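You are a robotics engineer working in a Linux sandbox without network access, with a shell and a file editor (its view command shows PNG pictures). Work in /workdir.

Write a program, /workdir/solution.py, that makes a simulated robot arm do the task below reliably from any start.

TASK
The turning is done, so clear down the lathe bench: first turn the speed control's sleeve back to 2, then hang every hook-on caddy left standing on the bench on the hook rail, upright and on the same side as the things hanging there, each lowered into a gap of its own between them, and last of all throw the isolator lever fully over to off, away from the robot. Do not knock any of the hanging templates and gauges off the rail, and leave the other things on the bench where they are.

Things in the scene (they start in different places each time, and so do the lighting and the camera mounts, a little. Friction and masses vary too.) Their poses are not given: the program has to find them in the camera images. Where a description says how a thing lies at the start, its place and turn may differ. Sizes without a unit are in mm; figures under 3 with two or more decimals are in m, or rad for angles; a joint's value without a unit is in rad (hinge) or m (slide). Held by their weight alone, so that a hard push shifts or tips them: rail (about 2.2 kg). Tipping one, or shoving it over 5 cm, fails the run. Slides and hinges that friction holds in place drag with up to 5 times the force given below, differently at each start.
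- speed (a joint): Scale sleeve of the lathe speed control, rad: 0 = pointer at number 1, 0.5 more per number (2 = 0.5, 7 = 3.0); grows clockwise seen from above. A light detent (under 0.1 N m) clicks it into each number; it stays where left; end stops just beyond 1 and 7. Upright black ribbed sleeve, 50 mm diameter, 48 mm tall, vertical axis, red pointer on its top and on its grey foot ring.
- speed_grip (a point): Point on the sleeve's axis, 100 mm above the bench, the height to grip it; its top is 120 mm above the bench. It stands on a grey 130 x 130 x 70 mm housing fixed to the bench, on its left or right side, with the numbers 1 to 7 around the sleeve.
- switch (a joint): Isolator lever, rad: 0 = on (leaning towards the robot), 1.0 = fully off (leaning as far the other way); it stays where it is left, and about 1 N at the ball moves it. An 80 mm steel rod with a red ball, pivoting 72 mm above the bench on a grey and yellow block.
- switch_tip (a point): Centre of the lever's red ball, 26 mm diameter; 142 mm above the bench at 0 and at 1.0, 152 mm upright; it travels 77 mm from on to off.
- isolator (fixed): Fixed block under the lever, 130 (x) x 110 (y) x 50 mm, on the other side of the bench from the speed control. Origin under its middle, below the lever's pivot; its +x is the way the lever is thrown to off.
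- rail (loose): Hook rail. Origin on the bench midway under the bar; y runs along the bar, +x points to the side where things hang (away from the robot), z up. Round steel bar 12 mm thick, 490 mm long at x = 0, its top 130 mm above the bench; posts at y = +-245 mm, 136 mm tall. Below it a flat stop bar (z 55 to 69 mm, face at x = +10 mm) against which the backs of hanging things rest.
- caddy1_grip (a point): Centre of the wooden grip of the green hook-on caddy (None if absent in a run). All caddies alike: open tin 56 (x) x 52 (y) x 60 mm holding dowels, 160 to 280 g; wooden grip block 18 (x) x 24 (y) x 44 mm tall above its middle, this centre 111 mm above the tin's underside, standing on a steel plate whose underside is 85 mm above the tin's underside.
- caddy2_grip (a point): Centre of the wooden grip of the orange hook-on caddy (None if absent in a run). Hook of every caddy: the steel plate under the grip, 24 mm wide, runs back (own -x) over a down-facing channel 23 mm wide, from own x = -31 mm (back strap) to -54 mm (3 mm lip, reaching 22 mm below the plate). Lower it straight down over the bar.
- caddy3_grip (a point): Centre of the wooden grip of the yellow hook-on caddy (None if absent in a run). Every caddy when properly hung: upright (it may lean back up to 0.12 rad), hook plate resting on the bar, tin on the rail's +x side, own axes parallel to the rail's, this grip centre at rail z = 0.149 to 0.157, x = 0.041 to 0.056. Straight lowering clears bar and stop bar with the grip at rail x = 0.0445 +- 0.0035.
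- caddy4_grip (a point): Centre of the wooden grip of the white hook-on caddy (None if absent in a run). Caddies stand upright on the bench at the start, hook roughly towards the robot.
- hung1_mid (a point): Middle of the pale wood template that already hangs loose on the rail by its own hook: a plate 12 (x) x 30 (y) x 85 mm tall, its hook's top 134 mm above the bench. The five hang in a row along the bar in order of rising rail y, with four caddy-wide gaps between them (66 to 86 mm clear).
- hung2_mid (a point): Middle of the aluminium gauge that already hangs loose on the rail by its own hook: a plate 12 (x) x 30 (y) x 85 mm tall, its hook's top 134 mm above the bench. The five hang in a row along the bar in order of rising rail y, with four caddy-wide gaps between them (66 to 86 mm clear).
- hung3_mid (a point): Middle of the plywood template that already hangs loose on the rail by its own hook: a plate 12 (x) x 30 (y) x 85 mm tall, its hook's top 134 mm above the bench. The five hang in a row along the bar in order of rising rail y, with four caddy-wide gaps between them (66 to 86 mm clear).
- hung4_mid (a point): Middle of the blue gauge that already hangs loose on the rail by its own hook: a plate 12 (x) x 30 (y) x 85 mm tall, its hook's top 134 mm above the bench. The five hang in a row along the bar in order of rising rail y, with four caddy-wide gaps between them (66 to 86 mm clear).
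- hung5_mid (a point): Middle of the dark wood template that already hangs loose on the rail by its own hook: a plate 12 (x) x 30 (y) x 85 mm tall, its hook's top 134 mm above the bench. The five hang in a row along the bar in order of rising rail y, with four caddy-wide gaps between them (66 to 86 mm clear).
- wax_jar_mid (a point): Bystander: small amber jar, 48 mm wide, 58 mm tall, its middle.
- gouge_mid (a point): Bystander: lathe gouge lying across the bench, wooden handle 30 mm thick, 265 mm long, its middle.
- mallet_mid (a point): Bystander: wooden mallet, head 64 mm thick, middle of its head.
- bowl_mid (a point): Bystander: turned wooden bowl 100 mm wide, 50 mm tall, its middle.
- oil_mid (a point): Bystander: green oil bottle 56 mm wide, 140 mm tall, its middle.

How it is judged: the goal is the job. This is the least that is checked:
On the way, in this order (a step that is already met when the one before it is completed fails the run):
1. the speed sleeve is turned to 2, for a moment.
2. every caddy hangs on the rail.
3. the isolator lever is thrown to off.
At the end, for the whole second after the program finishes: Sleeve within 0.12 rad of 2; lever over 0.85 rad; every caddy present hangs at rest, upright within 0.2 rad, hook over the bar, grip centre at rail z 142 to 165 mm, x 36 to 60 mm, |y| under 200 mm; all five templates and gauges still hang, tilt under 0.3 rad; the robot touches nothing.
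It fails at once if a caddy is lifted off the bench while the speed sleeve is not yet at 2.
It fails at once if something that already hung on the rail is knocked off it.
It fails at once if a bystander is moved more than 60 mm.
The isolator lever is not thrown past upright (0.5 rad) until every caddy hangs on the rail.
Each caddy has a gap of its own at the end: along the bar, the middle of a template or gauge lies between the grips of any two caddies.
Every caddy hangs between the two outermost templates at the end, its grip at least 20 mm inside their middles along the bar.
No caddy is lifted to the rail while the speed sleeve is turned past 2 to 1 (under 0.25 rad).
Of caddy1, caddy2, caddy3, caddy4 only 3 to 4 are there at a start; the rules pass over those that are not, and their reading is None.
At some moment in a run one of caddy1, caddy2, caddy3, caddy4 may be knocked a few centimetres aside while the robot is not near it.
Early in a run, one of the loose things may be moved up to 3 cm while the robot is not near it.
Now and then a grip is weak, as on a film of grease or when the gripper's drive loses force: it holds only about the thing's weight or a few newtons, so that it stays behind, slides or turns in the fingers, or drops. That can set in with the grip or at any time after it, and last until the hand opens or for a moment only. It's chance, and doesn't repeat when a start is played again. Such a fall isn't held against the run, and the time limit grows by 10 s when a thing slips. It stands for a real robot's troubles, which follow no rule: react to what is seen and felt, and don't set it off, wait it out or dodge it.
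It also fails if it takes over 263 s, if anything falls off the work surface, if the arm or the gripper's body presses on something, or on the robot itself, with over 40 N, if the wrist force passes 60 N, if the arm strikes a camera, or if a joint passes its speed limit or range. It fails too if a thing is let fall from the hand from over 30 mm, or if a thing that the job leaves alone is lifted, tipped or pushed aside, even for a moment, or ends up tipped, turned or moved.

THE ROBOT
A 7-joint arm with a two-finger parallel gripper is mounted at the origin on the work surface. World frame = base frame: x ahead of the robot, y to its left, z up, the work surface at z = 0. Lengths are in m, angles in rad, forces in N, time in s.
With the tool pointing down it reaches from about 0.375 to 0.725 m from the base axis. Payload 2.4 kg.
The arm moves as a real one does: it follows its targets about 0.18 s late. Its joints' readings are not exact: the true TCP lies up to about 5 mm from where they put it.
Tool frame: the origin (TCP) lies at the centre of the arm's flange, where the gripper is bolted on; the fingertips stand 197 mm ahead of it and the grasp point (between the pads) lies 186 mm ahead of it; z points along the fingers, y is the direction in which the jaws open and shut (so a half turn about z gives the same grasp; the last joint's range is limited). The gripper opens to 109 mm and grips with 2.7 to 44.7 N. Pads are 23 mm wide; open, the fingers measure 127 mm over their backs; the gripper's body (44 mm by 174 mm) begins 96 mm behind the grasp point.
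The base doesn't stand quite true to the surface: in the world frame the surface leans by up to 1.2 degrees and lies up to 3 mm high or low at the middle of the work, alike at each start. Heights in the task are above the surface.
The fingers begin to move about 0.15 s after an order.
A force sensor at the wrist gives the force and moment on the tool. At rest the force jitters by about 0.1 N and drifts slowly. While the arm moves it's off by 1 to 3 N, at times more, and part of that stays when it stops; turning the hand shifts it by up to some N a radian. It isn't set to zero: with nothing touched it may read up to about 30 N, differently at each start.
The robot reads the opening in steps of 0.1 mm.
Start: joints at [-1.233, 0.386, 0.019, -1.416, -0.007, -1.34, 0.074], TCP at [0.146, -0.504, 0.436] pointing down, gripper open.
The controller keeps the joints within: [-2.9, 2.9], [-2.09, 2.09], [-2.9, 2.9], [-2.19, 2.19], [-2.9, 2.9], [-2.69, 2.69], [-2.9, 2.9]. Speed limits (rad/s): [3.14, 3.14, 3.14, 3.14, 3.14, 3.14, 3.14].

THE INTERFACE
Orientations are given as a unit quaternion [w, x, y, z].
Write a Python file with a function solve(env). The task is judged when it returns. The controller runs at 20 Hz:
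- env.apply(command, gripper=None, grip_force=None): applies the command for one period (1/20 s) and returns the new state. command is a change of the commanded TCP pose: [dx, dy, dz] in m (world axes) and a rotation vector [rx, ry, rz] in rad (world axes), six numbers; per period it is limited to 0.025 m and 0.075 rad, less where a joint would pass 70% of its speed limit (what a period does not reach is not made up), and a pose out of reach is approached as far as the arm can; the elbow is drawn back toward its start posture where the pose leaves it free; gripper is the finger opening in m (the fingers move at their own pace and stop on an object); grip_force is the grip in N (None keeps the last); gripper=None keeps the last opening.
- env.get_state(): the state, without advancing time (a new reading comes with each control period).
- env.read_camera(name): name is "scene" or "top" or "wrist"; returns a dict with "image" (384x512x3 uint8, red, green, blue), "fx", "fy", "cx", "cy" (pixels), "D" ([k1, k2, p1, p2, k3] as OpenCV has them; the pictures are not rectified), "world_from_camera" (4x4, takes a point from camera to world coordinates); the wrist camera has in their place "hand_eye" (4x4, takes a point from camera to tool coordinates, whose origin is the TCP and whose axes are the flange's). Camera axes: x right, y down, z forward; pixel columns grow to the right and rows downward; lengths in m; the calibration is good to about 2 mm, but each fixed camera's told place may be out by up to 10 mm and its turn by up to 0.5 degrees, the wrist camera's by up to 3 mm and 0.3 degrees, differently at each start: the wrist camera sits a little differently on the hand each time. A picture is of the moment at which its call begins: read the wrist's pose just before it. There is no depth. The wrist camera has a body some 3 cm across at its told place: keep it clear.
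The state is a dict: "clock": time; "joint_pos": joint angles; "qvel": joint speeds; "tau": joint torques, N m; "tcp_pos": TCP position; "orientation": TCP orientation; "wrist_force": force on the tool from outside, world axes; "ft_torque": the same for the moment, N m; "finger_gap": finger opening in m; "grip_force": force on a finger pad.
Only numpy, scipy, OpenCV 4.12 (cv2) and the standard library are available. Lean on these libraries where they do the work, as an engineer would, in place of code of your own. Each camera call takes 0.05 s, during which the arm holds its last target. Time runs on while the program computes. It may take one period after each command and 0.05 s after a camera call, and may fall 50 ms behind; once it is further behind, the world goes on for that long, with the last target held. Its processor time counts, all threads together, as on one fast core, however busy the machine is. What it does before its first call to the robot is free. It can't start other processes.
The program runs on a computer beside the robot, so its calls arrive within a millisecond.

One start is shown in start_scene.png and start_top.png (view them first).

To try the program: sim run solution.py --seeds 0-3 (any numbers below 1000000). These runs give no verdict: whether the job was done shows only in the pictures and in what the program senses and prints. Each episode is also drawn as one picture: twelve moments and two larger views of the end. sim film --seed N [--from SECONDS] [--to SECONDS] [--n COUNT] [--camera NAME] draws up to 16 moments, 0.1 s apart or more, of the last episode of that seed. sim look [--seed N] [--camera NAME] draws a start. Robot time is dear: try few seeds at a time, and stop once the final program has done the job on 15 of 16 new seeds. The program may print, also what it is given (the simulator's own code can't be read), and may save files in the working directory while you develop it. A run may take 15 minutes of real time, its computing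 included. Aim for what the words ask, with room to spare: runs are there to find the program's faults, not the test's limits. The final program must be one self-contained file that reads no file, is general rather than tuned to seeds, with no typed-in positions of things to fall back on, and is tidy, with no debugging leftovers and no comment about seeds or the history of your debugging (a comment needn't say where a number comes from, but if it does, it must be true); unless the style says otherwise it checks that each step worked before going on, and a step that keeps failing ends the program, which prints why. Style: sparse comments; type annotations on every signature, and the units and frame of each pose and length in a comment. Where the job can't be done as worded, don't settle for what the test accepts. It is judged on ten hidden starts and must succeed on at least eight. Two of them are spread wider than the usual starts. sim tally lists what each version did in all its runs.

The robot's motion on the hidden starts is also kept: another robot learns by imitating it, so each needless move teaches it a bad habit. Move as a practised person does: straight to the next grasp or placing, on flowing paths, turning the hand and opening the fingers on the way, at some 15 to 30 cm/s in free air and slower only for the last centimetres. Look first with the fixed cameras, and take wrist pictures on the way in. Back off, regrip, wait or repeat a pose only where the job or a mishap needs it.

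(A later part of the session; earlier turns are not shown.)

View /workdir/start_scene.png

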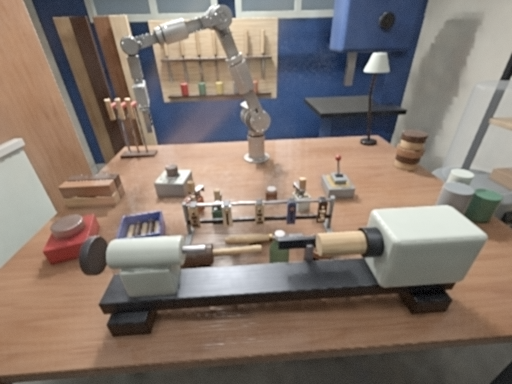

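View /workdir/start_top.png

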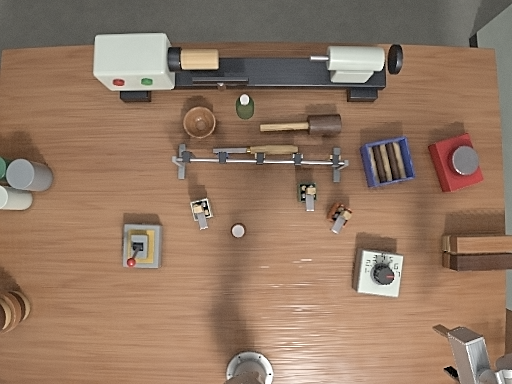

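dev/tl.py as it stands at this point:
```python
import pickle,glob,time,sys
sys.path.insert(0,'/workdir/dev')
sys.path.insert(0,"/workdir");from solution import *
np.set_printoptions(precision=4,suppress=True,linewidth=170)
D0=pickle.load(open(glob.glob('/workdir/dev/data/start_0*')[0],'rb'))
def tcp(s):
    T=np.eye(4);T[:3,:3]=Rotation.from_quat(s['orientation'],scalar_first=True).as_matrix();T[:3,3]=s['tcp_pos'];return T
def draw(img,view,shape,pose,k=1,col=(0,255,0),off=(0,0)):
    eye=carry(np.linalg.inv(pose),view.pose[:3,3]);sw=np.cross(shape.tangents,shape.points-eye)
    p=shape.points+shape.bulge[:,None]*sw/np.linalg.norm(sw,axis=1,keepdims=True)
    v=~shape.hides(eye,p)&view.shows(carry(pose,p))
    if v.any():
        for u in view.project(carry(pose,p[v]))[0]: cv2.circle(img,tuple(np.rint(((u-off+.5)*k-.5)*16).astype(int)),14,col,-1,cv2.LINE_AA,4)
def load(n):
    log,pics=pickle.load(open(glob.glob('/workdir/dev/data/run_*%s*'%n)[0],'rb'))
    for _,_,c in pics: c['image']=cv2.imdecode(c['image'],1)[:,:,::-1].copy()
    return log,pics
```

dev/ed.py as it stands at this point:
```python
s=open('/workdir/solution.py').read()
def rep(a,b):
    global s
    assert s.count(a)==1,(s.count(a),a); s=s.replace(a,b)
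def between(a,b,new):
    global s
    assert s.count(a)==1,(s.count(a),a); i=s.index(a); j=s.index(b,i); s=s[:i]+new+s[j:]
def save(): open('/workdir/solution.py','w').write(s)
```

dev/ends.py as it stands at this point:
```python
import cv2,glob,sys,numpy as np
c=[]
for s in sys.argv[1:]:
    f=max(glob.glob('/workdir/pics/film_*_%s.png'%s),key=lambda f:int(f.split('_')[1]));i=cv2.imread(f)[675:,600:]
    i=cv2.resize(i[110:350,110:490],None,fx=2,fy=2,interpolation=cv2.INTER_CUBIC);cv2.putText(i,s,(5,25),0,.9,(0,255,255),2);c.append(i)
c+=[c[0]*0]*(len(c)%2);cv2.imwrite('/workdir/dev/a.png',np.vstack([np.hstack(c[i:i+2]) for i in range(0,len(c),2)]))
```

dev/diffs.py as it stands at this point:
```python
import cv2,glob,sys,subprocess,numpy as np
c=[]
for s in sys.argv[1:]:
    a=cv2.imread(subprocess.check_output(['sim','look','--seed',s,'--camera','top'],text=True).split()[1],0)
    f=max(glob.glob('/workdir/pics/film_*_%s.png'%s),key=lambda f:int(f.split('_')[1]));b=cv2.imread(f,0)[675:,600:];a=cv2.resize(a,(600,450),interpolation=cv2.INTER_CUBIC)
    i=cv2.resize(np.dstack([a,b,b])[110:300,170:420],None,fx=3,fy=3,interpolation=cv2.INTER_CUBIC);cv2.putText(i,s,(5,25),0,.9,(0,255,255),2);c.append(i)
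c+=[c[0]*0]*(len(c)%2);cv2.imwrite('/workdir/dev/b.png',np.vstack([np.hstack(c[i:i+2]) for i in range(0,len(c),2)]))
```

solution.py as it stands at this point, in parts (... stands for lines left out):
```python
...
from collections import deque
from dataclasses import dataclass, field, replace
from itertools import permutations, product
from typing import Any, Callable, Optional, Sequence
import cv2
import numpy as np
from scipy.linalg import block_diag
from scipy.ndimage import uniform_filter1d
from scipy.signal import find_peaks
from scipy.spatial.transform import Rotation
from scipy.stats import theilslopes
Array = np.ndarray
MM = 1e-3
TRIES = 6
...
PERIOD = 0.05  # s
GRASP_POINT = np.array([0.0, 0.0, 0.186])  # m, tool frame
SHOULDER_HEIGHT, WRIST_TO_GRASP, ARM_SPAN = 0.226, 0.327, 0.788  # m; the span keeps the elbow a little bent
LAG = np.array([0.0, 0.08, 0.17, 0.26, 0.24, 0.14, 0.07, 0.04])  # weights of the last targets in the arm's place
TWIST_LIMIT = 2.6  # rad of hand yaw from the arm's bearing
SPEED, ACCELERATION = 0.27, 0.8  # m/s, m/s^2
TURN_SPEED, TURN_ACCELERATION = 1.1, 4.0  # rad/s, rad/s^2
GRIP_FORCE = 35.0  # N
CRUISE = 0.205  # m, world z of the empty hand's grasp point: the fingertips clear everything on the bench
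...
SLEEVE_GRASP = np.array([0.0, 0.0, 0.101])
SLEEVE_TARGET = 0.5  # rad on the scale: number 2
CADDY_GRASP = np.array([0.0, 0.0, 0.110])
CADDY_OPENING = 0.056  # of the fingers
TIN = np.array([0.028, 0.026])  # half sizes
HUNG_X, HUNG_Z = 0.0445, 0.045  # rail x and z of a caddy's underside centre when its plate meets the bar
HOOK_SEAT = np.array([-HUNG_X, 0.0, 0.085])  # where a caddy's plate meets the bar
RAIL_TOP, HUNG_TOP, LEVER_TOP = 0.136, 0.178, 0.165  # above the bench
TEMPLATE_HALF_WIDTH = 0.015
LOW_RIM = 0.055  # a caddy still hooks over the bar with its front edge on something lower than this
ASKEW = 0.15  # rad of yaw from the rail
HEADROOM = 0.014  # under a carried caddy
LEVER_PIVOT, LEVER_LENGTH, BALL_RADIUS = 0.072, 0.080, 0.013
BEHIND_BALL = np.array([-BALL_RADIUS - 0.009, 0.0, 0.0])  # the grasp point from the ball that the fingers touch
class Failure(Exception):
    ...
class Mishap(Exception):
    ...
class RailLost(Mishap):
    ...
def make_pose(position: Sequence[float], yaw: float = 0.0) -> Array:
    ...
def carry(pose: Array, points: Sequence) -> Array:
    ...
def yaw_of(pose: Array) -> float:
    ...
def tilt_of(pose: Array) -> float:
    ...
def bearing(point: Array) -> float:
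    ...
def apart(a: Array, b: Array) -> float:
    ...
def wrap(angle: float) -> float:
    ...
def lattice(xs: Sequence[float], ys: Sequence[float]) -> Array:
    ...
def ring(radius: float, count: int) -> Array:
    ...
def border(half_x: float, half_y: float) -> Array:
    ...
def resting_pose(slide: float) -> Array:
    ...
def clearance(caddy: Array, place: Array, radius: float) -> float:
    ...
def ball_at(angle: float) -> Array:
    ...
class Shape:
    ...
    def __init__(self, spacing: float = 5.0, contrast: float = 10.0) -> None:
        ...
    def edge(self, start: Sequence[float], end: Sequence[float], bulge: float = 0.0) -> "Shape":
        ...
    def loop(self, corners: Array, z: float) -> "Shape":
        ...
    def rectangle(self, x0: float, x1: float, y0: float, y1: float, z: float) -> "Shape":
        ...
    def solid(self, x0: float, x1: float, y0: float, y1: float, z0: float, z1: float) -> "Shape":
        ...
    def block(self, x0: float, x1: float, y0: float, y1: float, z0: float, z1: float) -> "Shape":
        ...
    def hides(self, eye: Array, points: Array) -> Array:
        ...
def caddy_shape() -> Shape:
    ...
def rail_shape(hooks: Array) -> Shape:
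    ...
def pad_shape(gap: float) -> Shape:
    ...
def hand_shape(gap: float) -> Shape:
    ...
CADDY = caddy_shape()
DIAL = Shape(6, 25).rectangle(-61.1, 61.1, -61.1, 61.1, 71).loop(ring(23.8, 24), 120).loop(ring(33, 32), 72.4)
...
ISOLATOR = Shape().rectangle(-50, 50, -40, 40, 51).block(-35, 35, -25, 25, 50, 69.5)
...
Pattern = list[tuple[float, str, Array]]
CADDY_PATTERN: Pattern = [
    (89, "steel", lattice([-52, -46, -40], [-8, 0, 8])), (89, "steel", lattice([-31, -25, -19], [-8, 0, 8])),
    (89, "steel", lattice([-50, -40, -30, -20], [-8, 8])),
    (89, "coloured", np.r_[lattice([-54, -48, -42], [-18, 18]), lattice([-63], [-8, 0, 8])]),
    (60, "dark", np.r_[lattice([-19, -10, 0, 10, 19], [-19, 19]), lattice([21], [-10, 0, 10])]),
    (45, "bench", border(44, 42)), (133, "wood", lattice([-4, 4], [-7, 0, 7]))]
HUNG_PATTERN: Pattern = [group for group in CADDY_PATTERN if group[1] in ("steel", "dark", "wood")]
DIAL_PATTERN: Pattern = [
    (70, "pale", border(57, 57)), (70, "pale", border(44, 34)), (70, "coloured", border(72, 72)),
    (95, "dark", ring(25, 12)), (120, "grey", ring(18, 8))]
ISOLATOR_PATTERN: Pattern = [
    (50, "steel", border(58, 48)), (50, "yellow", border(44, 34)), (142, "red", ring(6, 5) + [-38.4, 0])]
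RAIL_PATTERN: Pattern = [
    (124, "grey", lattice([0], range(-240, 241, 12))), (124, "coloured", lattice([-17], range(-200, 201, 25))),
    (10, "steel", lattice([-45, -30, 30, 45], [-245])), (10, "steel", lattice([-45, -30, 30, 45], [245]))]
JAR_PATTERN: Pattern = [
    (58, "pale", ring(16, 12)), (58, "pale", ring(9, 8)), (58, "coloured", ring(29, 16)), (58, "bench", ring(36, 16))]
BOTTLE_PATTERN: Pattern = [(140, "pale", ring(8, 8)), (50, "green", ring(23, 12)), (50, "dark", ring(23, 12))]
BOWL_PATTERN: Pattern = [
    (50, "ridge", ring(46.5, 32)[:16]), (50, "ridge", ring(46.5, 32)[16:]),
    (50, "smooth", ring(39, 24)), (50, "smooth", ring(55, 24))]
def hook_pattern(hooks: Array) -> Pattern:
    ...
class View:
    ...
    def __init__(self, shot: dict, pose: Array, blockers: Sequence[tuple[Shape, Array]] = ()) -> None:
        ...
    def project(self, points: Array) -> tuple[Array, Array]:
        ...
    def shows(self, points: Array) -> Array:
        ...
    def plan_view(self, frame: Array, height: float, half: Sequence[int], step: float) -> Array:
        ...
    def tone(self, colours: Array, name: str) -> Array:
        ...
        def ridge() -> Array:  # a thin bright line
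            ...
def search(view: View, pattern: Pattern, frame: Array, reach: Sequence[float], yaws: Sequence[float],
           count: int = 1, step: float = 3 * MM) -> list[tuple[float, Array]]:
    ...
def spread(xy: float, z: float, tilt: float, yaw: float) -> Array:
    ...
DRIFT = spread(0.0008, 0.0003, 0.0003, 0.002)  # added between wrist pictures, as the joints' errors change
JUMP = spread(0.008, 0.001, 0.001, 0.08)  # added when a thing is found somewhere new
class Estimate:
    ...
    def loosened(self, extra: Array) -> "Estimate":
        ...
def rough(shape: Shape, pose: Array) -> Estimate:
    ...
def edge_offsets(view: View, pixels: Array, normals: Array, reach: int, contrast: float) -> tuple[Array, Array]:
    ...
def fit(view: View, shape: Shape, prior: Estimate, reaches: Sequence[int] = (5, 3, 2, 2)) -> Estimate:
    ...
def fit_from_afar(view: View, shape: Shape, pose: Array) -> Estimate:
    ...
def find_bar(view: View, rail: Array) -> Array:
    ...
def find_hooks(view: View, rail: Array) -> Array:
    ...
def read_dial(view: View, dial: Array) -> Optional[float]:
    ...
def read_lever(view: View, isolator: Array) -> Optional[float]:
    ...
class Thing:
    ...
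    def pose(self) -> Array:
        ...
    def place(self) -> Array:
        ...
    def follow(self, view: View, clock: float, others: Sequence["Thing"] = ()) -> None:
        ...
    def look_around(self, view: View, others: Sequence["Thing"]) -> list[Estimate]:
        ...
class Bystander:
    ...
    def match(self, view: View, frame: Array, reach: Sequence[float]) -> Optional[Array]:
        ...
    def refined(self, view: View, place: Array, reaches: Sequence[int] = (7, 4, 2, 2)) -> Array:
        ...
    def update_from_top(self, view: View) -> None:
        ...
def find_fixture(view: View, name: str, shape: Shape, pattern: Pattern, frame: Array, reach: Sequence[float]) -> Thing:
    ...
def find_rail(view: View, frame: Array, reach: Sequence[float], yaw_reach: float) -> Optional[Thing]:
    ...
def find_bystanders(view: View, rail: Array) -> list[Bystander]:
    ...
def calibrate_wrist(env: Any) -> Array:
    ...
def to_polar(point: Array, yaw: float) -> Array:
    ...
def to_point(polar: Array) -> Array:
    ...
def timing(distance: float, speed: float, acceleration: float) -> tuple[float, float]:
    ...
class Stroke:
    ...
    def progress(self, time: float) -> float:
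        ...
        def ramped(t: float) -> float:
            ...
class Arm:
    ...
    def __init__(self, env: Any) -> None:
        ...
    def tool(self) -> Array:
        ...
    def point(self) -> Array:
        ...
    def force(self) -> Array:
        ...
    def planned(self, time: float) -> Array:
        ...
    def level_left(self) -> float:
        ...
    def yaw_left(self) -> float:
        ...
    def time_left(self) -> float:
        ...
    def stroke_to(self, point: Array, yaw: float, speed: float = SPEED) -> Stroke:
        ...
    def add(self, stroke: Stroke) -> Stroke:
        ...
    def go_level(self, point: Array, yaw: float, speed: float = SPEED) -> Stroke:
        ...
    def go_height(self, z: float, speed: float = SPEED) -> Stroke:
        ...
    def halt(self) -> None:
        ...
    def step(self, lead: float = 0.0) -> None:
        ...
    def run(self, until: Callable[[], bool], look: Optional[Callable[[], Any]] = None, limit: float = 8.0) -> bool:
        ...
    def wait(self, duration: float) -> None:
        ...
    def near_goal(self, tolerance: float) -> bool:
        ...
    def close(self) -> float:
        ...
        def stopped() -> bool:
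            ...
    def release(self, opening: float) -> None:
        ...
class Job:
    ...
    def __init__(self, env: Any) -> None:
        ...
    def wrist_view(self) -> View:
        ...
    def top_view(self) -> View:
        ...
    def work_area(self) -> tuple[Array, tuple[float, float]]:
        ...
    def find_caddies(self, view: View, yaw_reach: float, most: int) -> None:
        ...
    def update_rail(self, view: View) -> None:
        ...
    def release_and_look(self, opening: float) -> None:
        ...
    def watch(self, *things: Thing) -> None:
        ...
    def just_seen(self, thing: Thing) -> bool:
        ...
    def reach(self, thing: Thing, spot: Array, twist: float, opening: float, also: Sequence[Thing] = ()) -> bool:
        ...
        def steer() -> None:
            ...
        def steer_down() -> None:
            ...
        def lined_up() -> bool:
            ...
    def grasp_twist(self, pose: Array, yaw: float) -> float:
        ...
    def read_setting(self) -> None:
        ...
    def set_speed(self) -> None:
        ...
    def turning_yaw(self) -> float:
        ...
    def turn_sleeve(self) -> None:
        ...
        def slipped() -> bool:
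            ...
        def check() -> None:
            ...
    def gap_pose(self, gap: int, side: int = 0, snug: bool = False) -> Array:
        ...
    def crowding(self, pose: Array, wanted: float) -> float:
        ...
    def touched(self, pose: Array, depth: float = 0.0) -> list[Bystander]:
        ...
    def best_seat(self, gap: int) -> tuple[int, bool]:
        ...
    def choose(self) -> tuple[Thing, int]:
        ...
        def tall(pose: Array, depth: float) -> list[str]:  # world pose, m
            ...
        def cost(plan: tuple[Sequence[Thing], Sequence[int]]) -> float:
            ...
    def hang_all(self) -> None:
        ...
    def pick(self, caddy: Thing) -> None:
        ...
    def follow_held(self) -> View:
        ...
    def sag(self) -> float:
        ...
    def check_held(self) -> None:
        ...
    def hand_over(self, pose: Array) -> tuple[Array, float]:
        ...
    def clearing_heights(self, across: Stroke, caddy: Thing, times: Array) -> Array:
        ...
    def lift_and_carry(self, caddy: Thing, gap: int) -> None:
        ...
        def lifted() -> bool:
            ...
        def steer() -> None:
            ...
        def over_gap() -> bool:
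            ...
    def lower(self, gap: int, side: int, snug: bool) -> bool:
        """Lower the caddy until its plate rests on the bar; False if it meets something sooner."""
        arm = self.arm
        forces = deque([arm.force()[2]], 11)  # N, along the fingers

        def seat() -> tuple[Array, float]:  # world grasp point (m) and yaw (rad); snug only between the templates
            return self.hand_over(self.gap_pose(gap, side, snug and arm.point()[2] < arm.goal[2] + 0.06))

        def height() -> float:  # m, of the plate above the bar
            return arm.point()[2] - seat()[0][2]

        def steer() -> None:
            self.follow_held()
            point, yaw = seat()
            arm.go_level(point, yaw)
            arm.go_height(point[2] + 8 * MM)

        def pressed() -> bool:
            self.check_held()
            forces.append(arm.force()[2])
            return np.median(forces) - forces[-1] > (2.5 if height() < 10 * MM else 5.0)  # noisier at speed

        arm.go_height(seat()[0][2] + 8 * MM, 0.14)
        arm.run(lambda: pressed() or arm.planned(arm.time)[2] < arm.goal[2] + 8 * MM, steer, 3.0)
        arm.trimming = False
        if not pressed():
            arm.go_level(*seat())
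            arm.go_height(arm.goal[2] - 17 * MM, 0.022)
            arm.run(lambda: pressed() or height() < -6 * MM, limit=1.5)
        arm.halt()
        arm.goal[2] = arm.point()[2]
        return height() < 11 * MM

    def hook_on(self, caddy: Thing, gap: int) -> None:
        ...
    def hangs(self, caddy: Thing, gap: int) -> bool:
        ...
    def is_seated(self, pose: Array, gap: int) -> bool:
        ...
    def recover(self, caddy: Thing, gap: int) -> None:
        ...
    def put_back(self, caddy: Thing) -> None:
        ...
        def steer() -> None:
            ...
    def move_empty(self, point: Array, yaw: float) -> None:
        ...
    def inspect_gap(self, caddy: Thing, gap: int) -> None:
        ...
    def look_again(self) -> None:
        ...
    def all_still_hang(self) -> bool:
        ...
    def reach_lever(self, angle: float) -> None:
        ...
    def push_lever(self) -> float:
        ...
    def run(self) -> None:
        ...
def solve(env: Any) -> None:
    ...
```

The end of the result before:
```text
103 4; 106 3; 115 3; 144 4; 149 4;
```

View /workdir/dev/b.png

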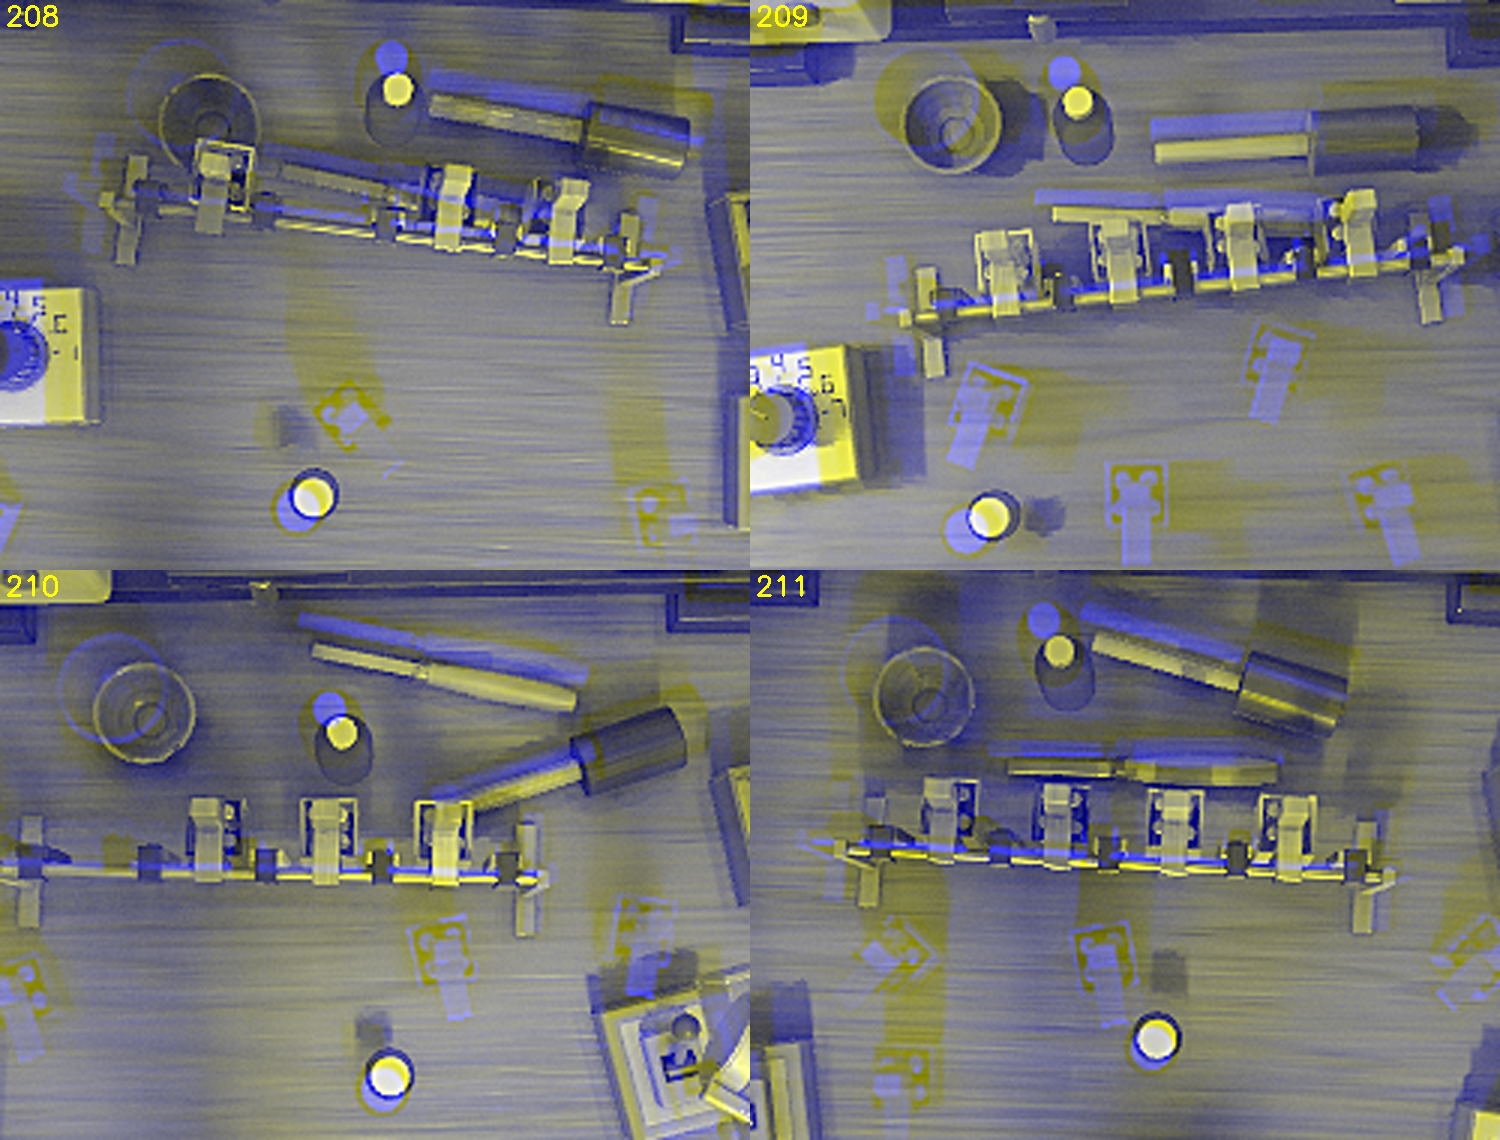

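```bash
cd /workdir; cat > dev/diffs.py <<'E'
import cv2,sys,subprocess,numpy as np
c=[]
for s in sys.argv[1:]:
    f=cv2.imread(subprocess.check_output(['sim','film','--seed',s,'--camera','top','--n','2'],text=True).split()[1],0);print(f.shape)
    h=f.shape[0];w=h*4//3;a,b=f[:,:w],f[:,w:2*w];k=w/600
    i=cv2.resize(np.dstack([a,b,b])[int(110*k):int(300*k),int(170*k):int(420*k)],(750,570),interpolation=cv2.INTER_CUBIC);cv2.putText(i,s,(5,25),0,.9,(0,255,255),2);c.append(i)
c+=[c[0]*0]*(len(c)%2);cv2.imwrite('/workdir/dev/b.png',np.vstack([np.hstack(c[i:i+2]) for i in range(0,len(c),2)]))
E
python dev/diffs.py 208 209 210 211
```

View /workdir/dev/b.png

```text
(450, 1200)
(450, 1200)
(450, 1200)
(450, 1200)
```

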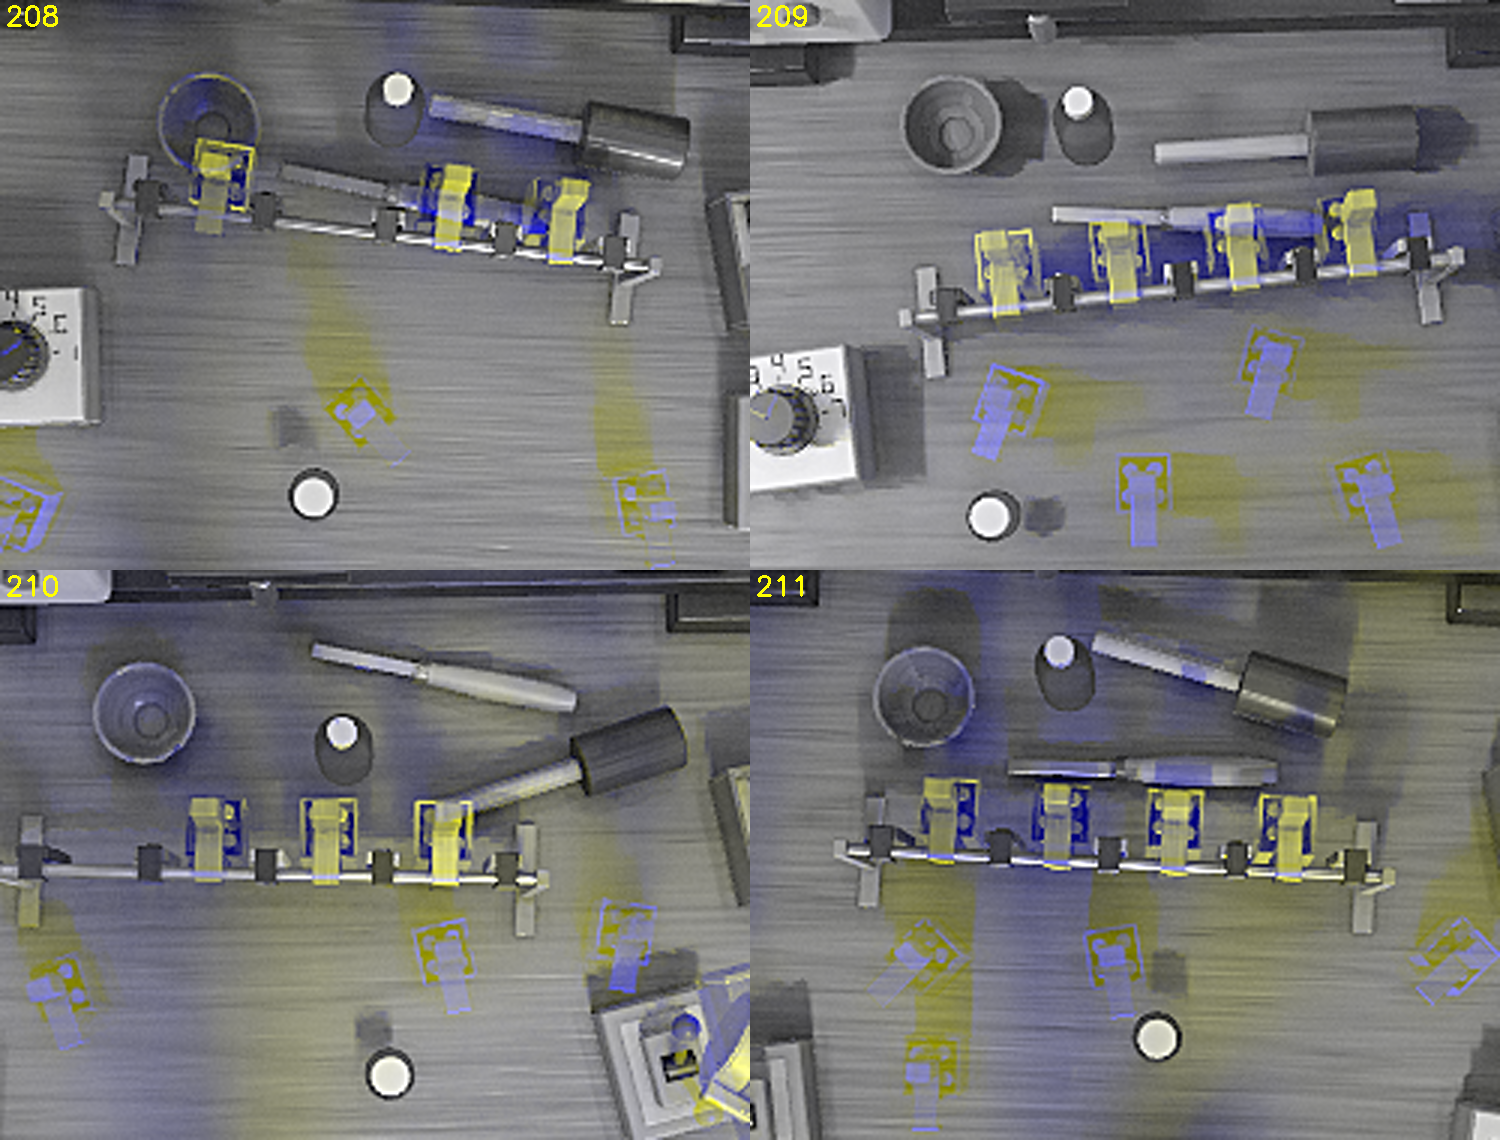

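```bash
cd /workdir; sim film --seed 208 --camera wrist --from 12.5 --to 15.5 --n 16; cd dev; python - <<'E'
from tl import *
for id,a,b in (('2047',13.6,14.7),('2000',13.5,14.5)):
    log,pics=load(id)
    print([(round(s['clock'],2),round(s['tcp_pos'][2]*1e3,1),round(float(s['wrist_force'][2]),1),round(s['finger_gap']*1e3)) for _,_,s in log if a<s['clock']<b])
E
```

```text
picture: /workdir/pics/part_9_208.png
[(13.62, np.float64(411.9), -19.7, 18), (13.67, np.float64(405.5), -19.3, 18), (13.72, np.float64(398.6), -20.0, 18), (13.82, np.float64(384.0), -20.3, 18), (13.87, np.float64(377.7), -19.0, 18), (13.92, np.float64(370.9), -19.3, 18), (13.97, np.float64(364.0), -20.5, 18), (14.02, np.float64(357.2), -21.4, 18), (14.07, np.float64(351.3), -21.9, 18), (14.12, np.float64(346.7), -21.0, 18), (14.17, np.float64(343.3), -20.4, 18), (14.22, np.float64(340.8), -20.6, 18), (14.27, np.float64(338.9), -20.4, 18), (14.32, np.float64(337.4), -18.0, 18), (14.37, np.float64(336.7), -16.4, 18), (14.42, np.float64(335.8), -15.9, 18), (14.52, np.float64(335.0), -17.0, 18), (14.57, np.float64(334.9), -18.9, 21), (14.62, np.float64(334.8), -18.8, 27), (14.67, np.float64(335.0), -18.6, 34)]
[(13.53, np.float64(394.5), 8.6, 18), (13.63, np.float64(379.6), 7.5, 18), (13.68, np.float64(373.2), 8.7, 18), (13.73, np.float64(366.5), 7.0, 18), (13.78, np.float64(359.7), 7.5, 18), (13.83, np.float64(353.8), 7.7, 18), (13.88, np.float64(349.1), 7.5, 18), (13.93, np.float64(345.8), 8.1, 18), (13.98, np.float64(343.4), 7.3, 18), (14.03, np.float64(341.5), 7.7, 18), (14.08, np.float64(340.0), 7.8, 18), (14.13, np.float64(339.2), 12.6, 18), (14.18, np.float64(338.7), 14.0, 18), (14.28, np.float64(338.3), 13.2, 18), (14.33, np.float64(338.0), 9.8, 21), (14.38, np.float64(337.8), 10.0, 27), (14.43, np.float64(338.0), 10.0, 34), (14.48, np.float64(338.4), 10.1, 41)]
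```

View /workdir/pics/part_9_208.png

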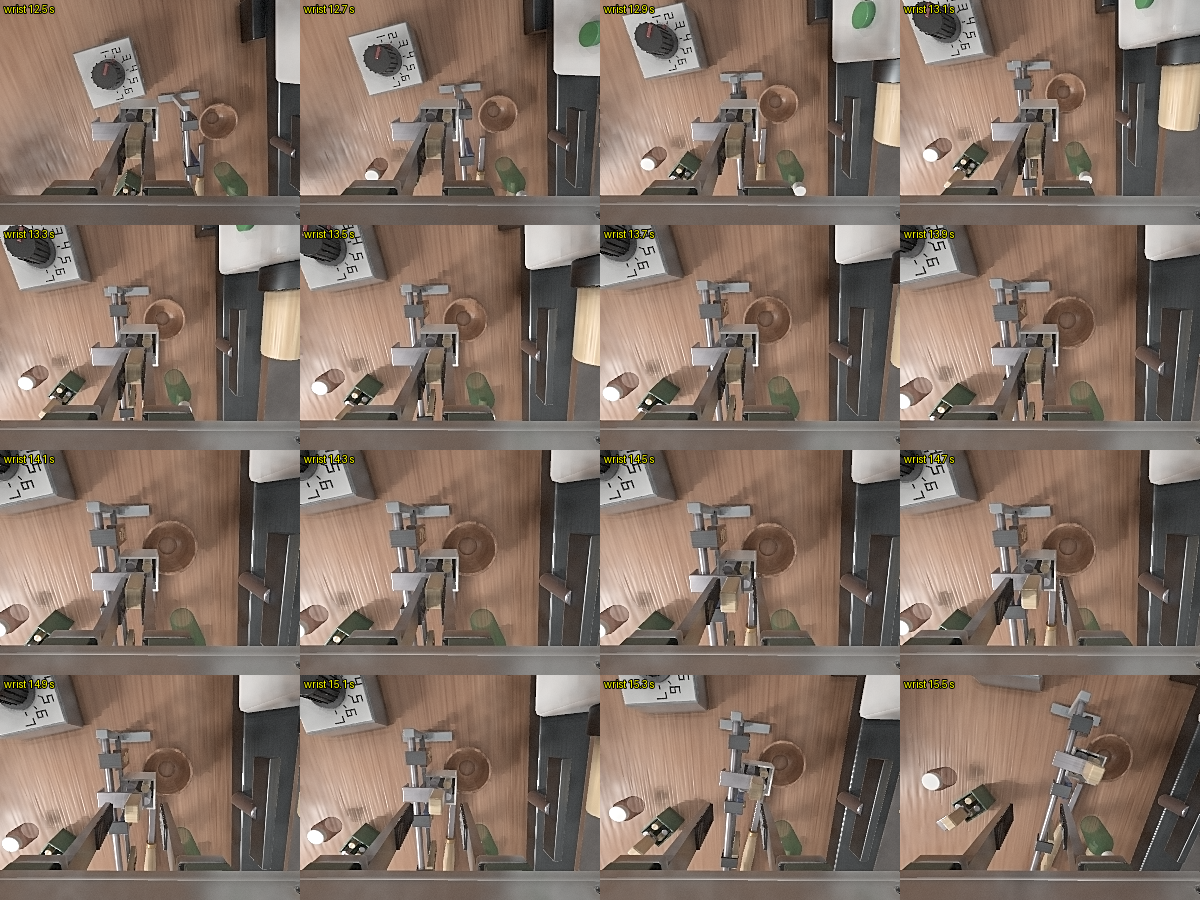

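```bash
cd /workdir/dev; python - <<'E'
from ed import *
rep('''            arm.go_level(*seat())
            arm.go_height(arm.goal[2] - 17 * MM, 0.022)
            arm.run(lambda: pressed() or height() < -6 * MM, limit=1.5)
''','''            over_rim = any(other.height < LOW_RIM for other in self.touched(self.gap_pose(gap, side, snug)))
            lowest = 6 * MM if over_rim else -9 * MM  # m above the bar: short of a rim, which would rock if pressed
            arm.go_level(*seat())
            arm.go_height(seat()[0][2] + lowest, 0.022)
            arm.run(lambda: pressed() or height() < lowest + 2.5 * MM, limit=1.5)
''')
save()
E
cd ..; awk 'length>120' solution.py; sim run solution.py --seeds 150; sim tally | tail -1; python dev/ends.py 150
```

View /workdir/dev/a.png

```text
seed 150: ran (40.43 s, 0.38 s of it while the program computed)
  peaks (forces smoothed over 0.04 s; joint_speed as a share of its limit): {'wrist_N': 14.14, 'joint_speed': 0.48}
  printed:
    The bowl reaches into a gap that is needed: the caddy will touch it.
    At 29.7 s the grip on the caddy gave way: recovering.
    Done: sleeve at 0.49 rad, 4 caddies hung, lever at 1.01 rad.
seed 150 drawn, picture: /workdir/pics/film_40_150.png
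1 run
version 14, solution.py as it stands: 1 runs, on seeds 150; peak wrist force 14 N, highest fall 0 mm, largest shift of a thing to be left alone 0 mm
```

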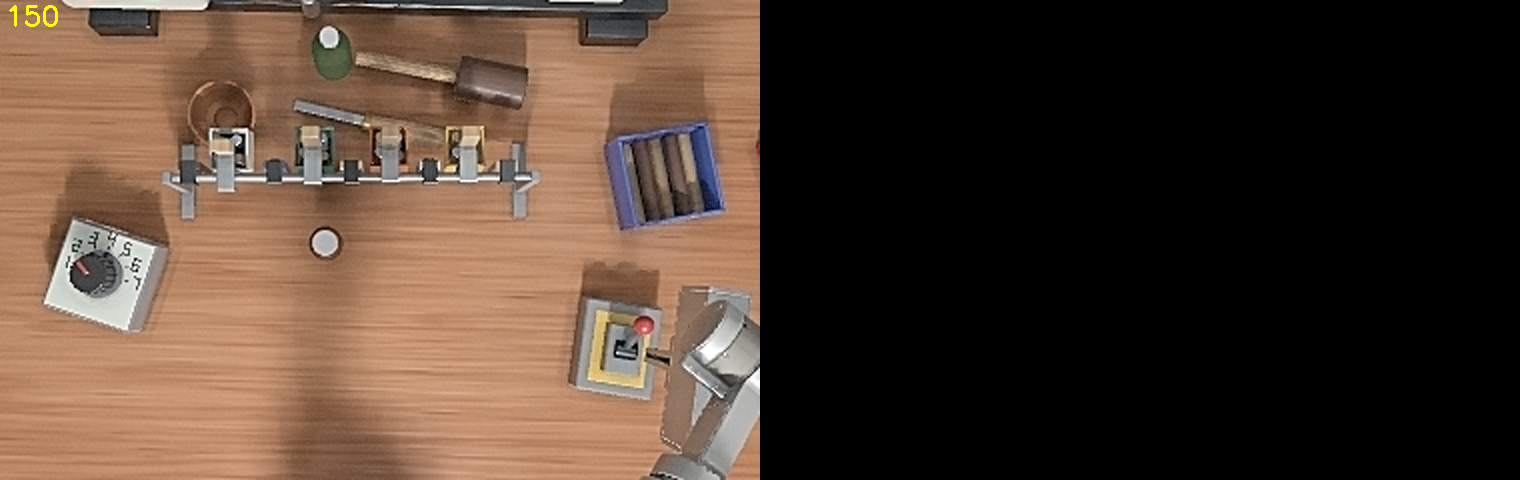

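```bash
cd /workdir; md5sum solution.py; sim run solution.py --seeds 300-303 | grep -v "drawn\|printed"; sim tally | tail -1; python dev/ends.py 300 301 302 303
```

View /workdir/dev/a.png

```text
4a022641cf101346acfa349fb4b66b16  solution.py
seed 300: ran (29.15 s, 0.2 s of it while the program computed)
  peaks (forces smoothed over 0.04 s; joint_speed as a share of its limit): {'wrist_N': 13.52, 'joint_speed': 0.43}
    Done: sleeve at 0.50 rad, 3 caddies hung, lever at 1.02 rad.
seed 301: ran (29.14 s, 0.19 s of it while the program computed)
  peaks (forces smoothed over 0.04 s; joint_speed as a share of its limit): {'wrist_N': 13.94, 'joint_speed': 0.37}
    Done: sleeve at 0.49 rad, 3 caddies hung, lever at 1.02 rad.
seed 302: ran (37.97 s, 0.17 s of it while the program computed)
  peaks (forces smoothed over 0.04 s; joint_speed as a share of its limit): {'wrist_N': 12.58, 'joint_speed': 0.49}
    The bowl reaches into a gap that is needed: the caddy will touch it.
    Done: sleeve at 0.50 rad, 4 caddies hung, lever at 1.01 rad.
seed 303: ran (32.19 s, 0.19 s of it while the program computed)
  peaks (forces smoothed over 0.04 s; joint_speed as a share of its limit): {'wrist_N': 11.77, 'joint_speed': 0.38}
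    Done: sleeve at 0.50 rad, 3 caddies hung, lever at 1.01 rad.
4 run
version 14, solution.py as it stands: 5 runs, on seeds 150,300-303; peak wrist force 14 N, highest fall 1 mm, largest shift of a thing to be left alone 2 mm
```

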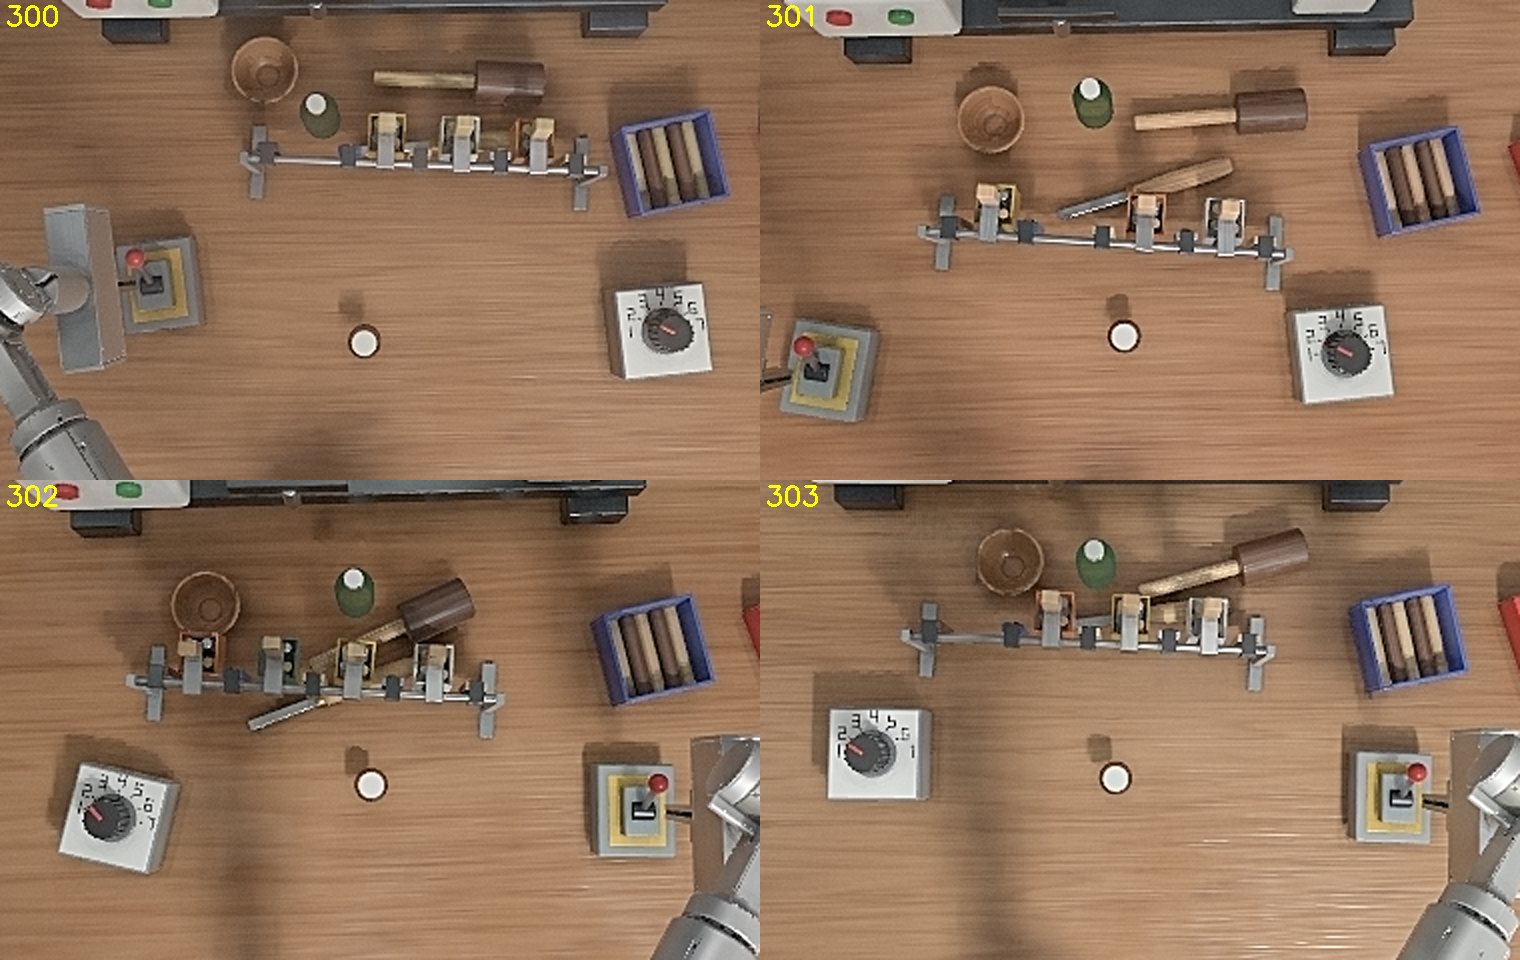

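```bash
cd /workdir; sim run solution.py --seeds 304-307 | grep -v "drawn\|printed"; sim tally | tail -1; python dev/ends.py 304 305 306 307
```

View /workdir/dev/a.png

```text
seed 304: ran (35.64 s, 0.19 s of it while the program computed)
  peaks (forces smoothed over 0.04 s; joint_speed as a share of its limit): {'wrist_N': 13.84, 'joint_speed': 0.39}
    Done: sleeve at 0.50 rad, 4 caddies hung, lever at 1.02 rad.
seed 305: ran (32.16 s, 0.21 s of it while the program computed)
  peaks (forces smoothed over 0.04 s; joint_speed as a share of its limit): {'wrist_N': 14.77, 'joint_speed': 0.42}
    At 8.9 s the grip on the caddy gave way: recovering.
    Done: sleeve at 0.50 rad, 3 caddies hung, lever at 1.01 rad.
seed 306: ran (37.65 s, 0.15 s of it while the program computed)
  peaks (forces smoothed over 0.04 s; joint_speed as a share of its limit): {'wrist_N': 12.32, 'joint_speed': 0.37}
    Done: sleeve at 0.50 rad, 4 caddies hung, lever at 1.01 rad.
seed 307: ran (38.99 s, 0.14 s of it while the program computed)
  peaks (forces smoothed over 0.04 s; joint_speed as a share of its limit): {'wrist_N': 13.74, 'joint_speed': 0.38}
    Done: sleeve at 0.49 rad, 4 caddies hung, lever at 1.01 rad.
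4 run
version 14, solution.py as it stands: 9 runs, on seeds 150,300-307; peak wrist force 15 N, highest fall 1 mm, largest shift of a thing to be left alone 2 mm
```

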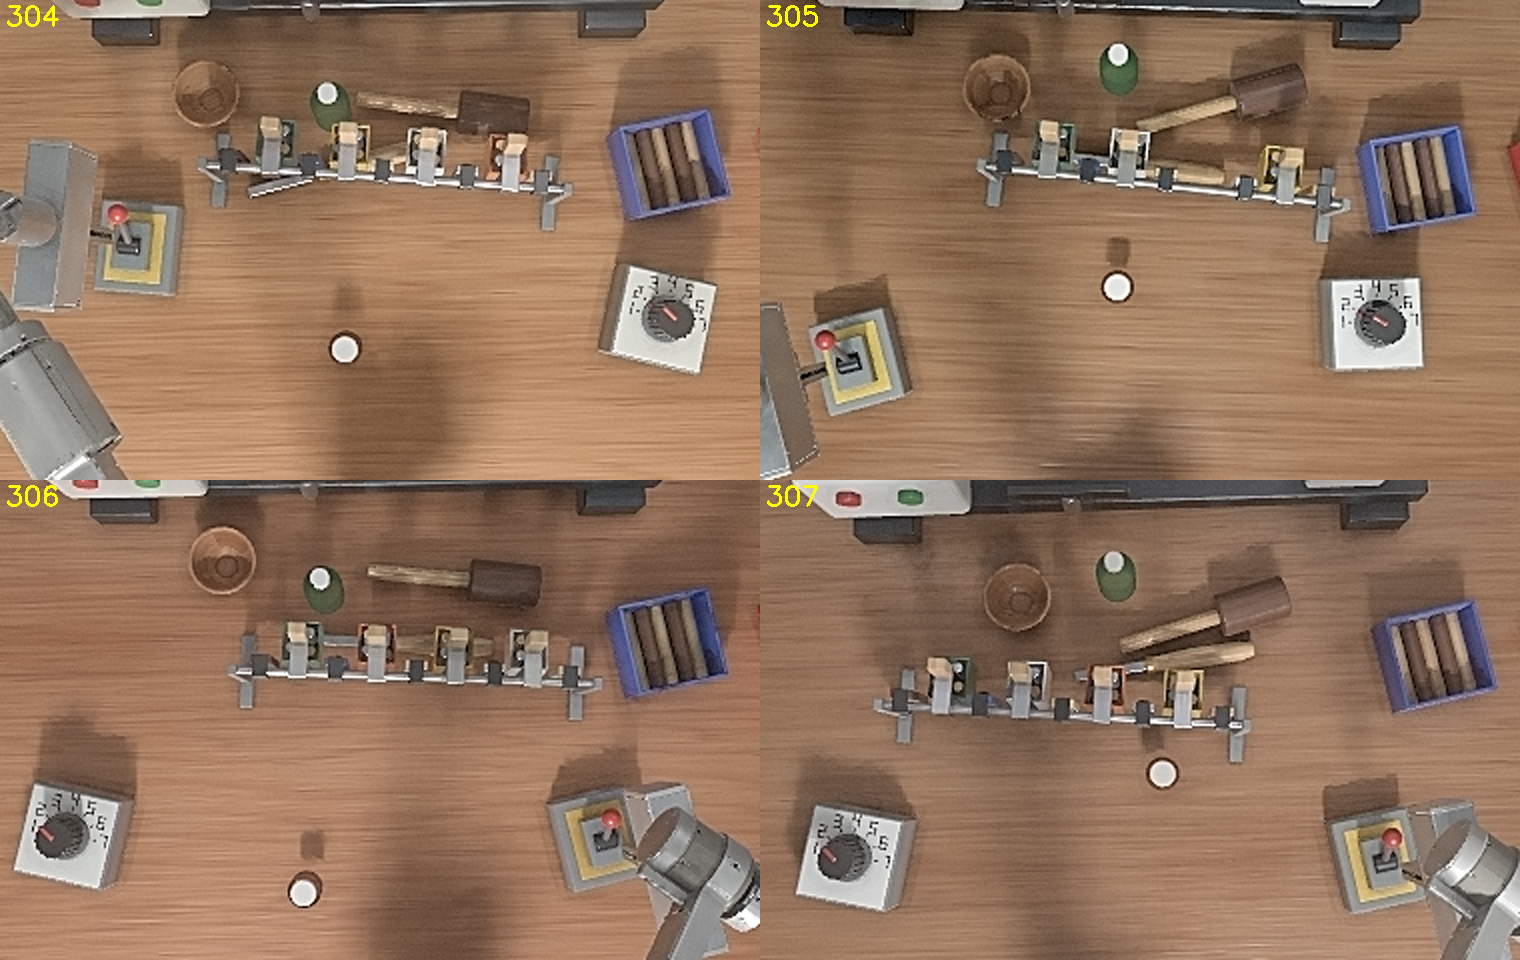

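```bash
cd /workdir; sim run solution.py --seeds 308-311 | grep -v "drawn\|printed"; sim tally | tail -1; python dev/ends.py 308 309 310 311
```

View /workdir/dev/a.png

```text
seed 308: ran (88.48 s, 0.53 s of it while the program computed)
  peaks (forces smoothed over 0.04 s; joint_speed as a share of its limit): {'wrist_N': 35.57, 'joint_speed': 0.37}
    The caddy met something on the way down: raising it to line up again.
    At 13.0 s the caddy would not go down on the bar: recovering.
    The caddy met something on the way down: raising it to line up again.
    At 35.4 s the caddy would not go down on the bar: recovering.
    The caddy met something on the way down: raising it to line up again.
    At 47.4 s the caddy would not go down on the bar: recovering.
    The caddy met something on the way down: raising it to line up again.
    At 59.3 s the caddy would not go down on the bar: recovering.
    At 68.3 s the grip on the caddy gave way: recovering.
    The caddy met something on the way down: raising it to line up again.
    At 72.4 s the caddy would not go down on the bar: recovering.
    The caddy met something on the way down: raising it to line up again.
    At 84.3 s the caddy would not go down on the bar: recovering.
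    Stopped: 6 tries at a caddy failed, the last because the caddy would not go down on the bar.
seed 309: ran (30.95 s, 0.2 s of it while the program computed)
  peaks (forces smoothed over 0.04 s; joint_speed as a share of its limit): {'wrist_N': 14.97, 'joint_speed': 0.43}
    Done: sleeve at 0.50 rad, 3 caddies hung, lever at 1.01 rad.
seed 310: ran (32.08 s, 0.28 s of it while the program computed)
  peaks (forces smoothed over 0.04 s; joint_speed as a share of its limit): {'wrist_N': 12.9, 'joint_speed': 0.42}
    Done: sleeve at 0.50 rad, 3 caddies hung, lever at 1.02 rad.
seed 311: ran (33.19 s, 0.19 s of it while the program computed)
  peaks (forces smoothed over 0.04 s; joint_speed as a share of its limit): {'wrist_N': 13.72, 'joint_speed': 0.46}
    At 22.6 s the grip on the caddy gave way: recovering.
    Done: sleeve at 0.50 rad, 3 caddies hung, lever at 1.01 rad.
4 run
version 14, solution.py as it stands: 13 runs, on seeds 150,300-311; peak wrist force 36 N, highest fall 1 mm, largest shift of a thing to be left alone 2 mm
```

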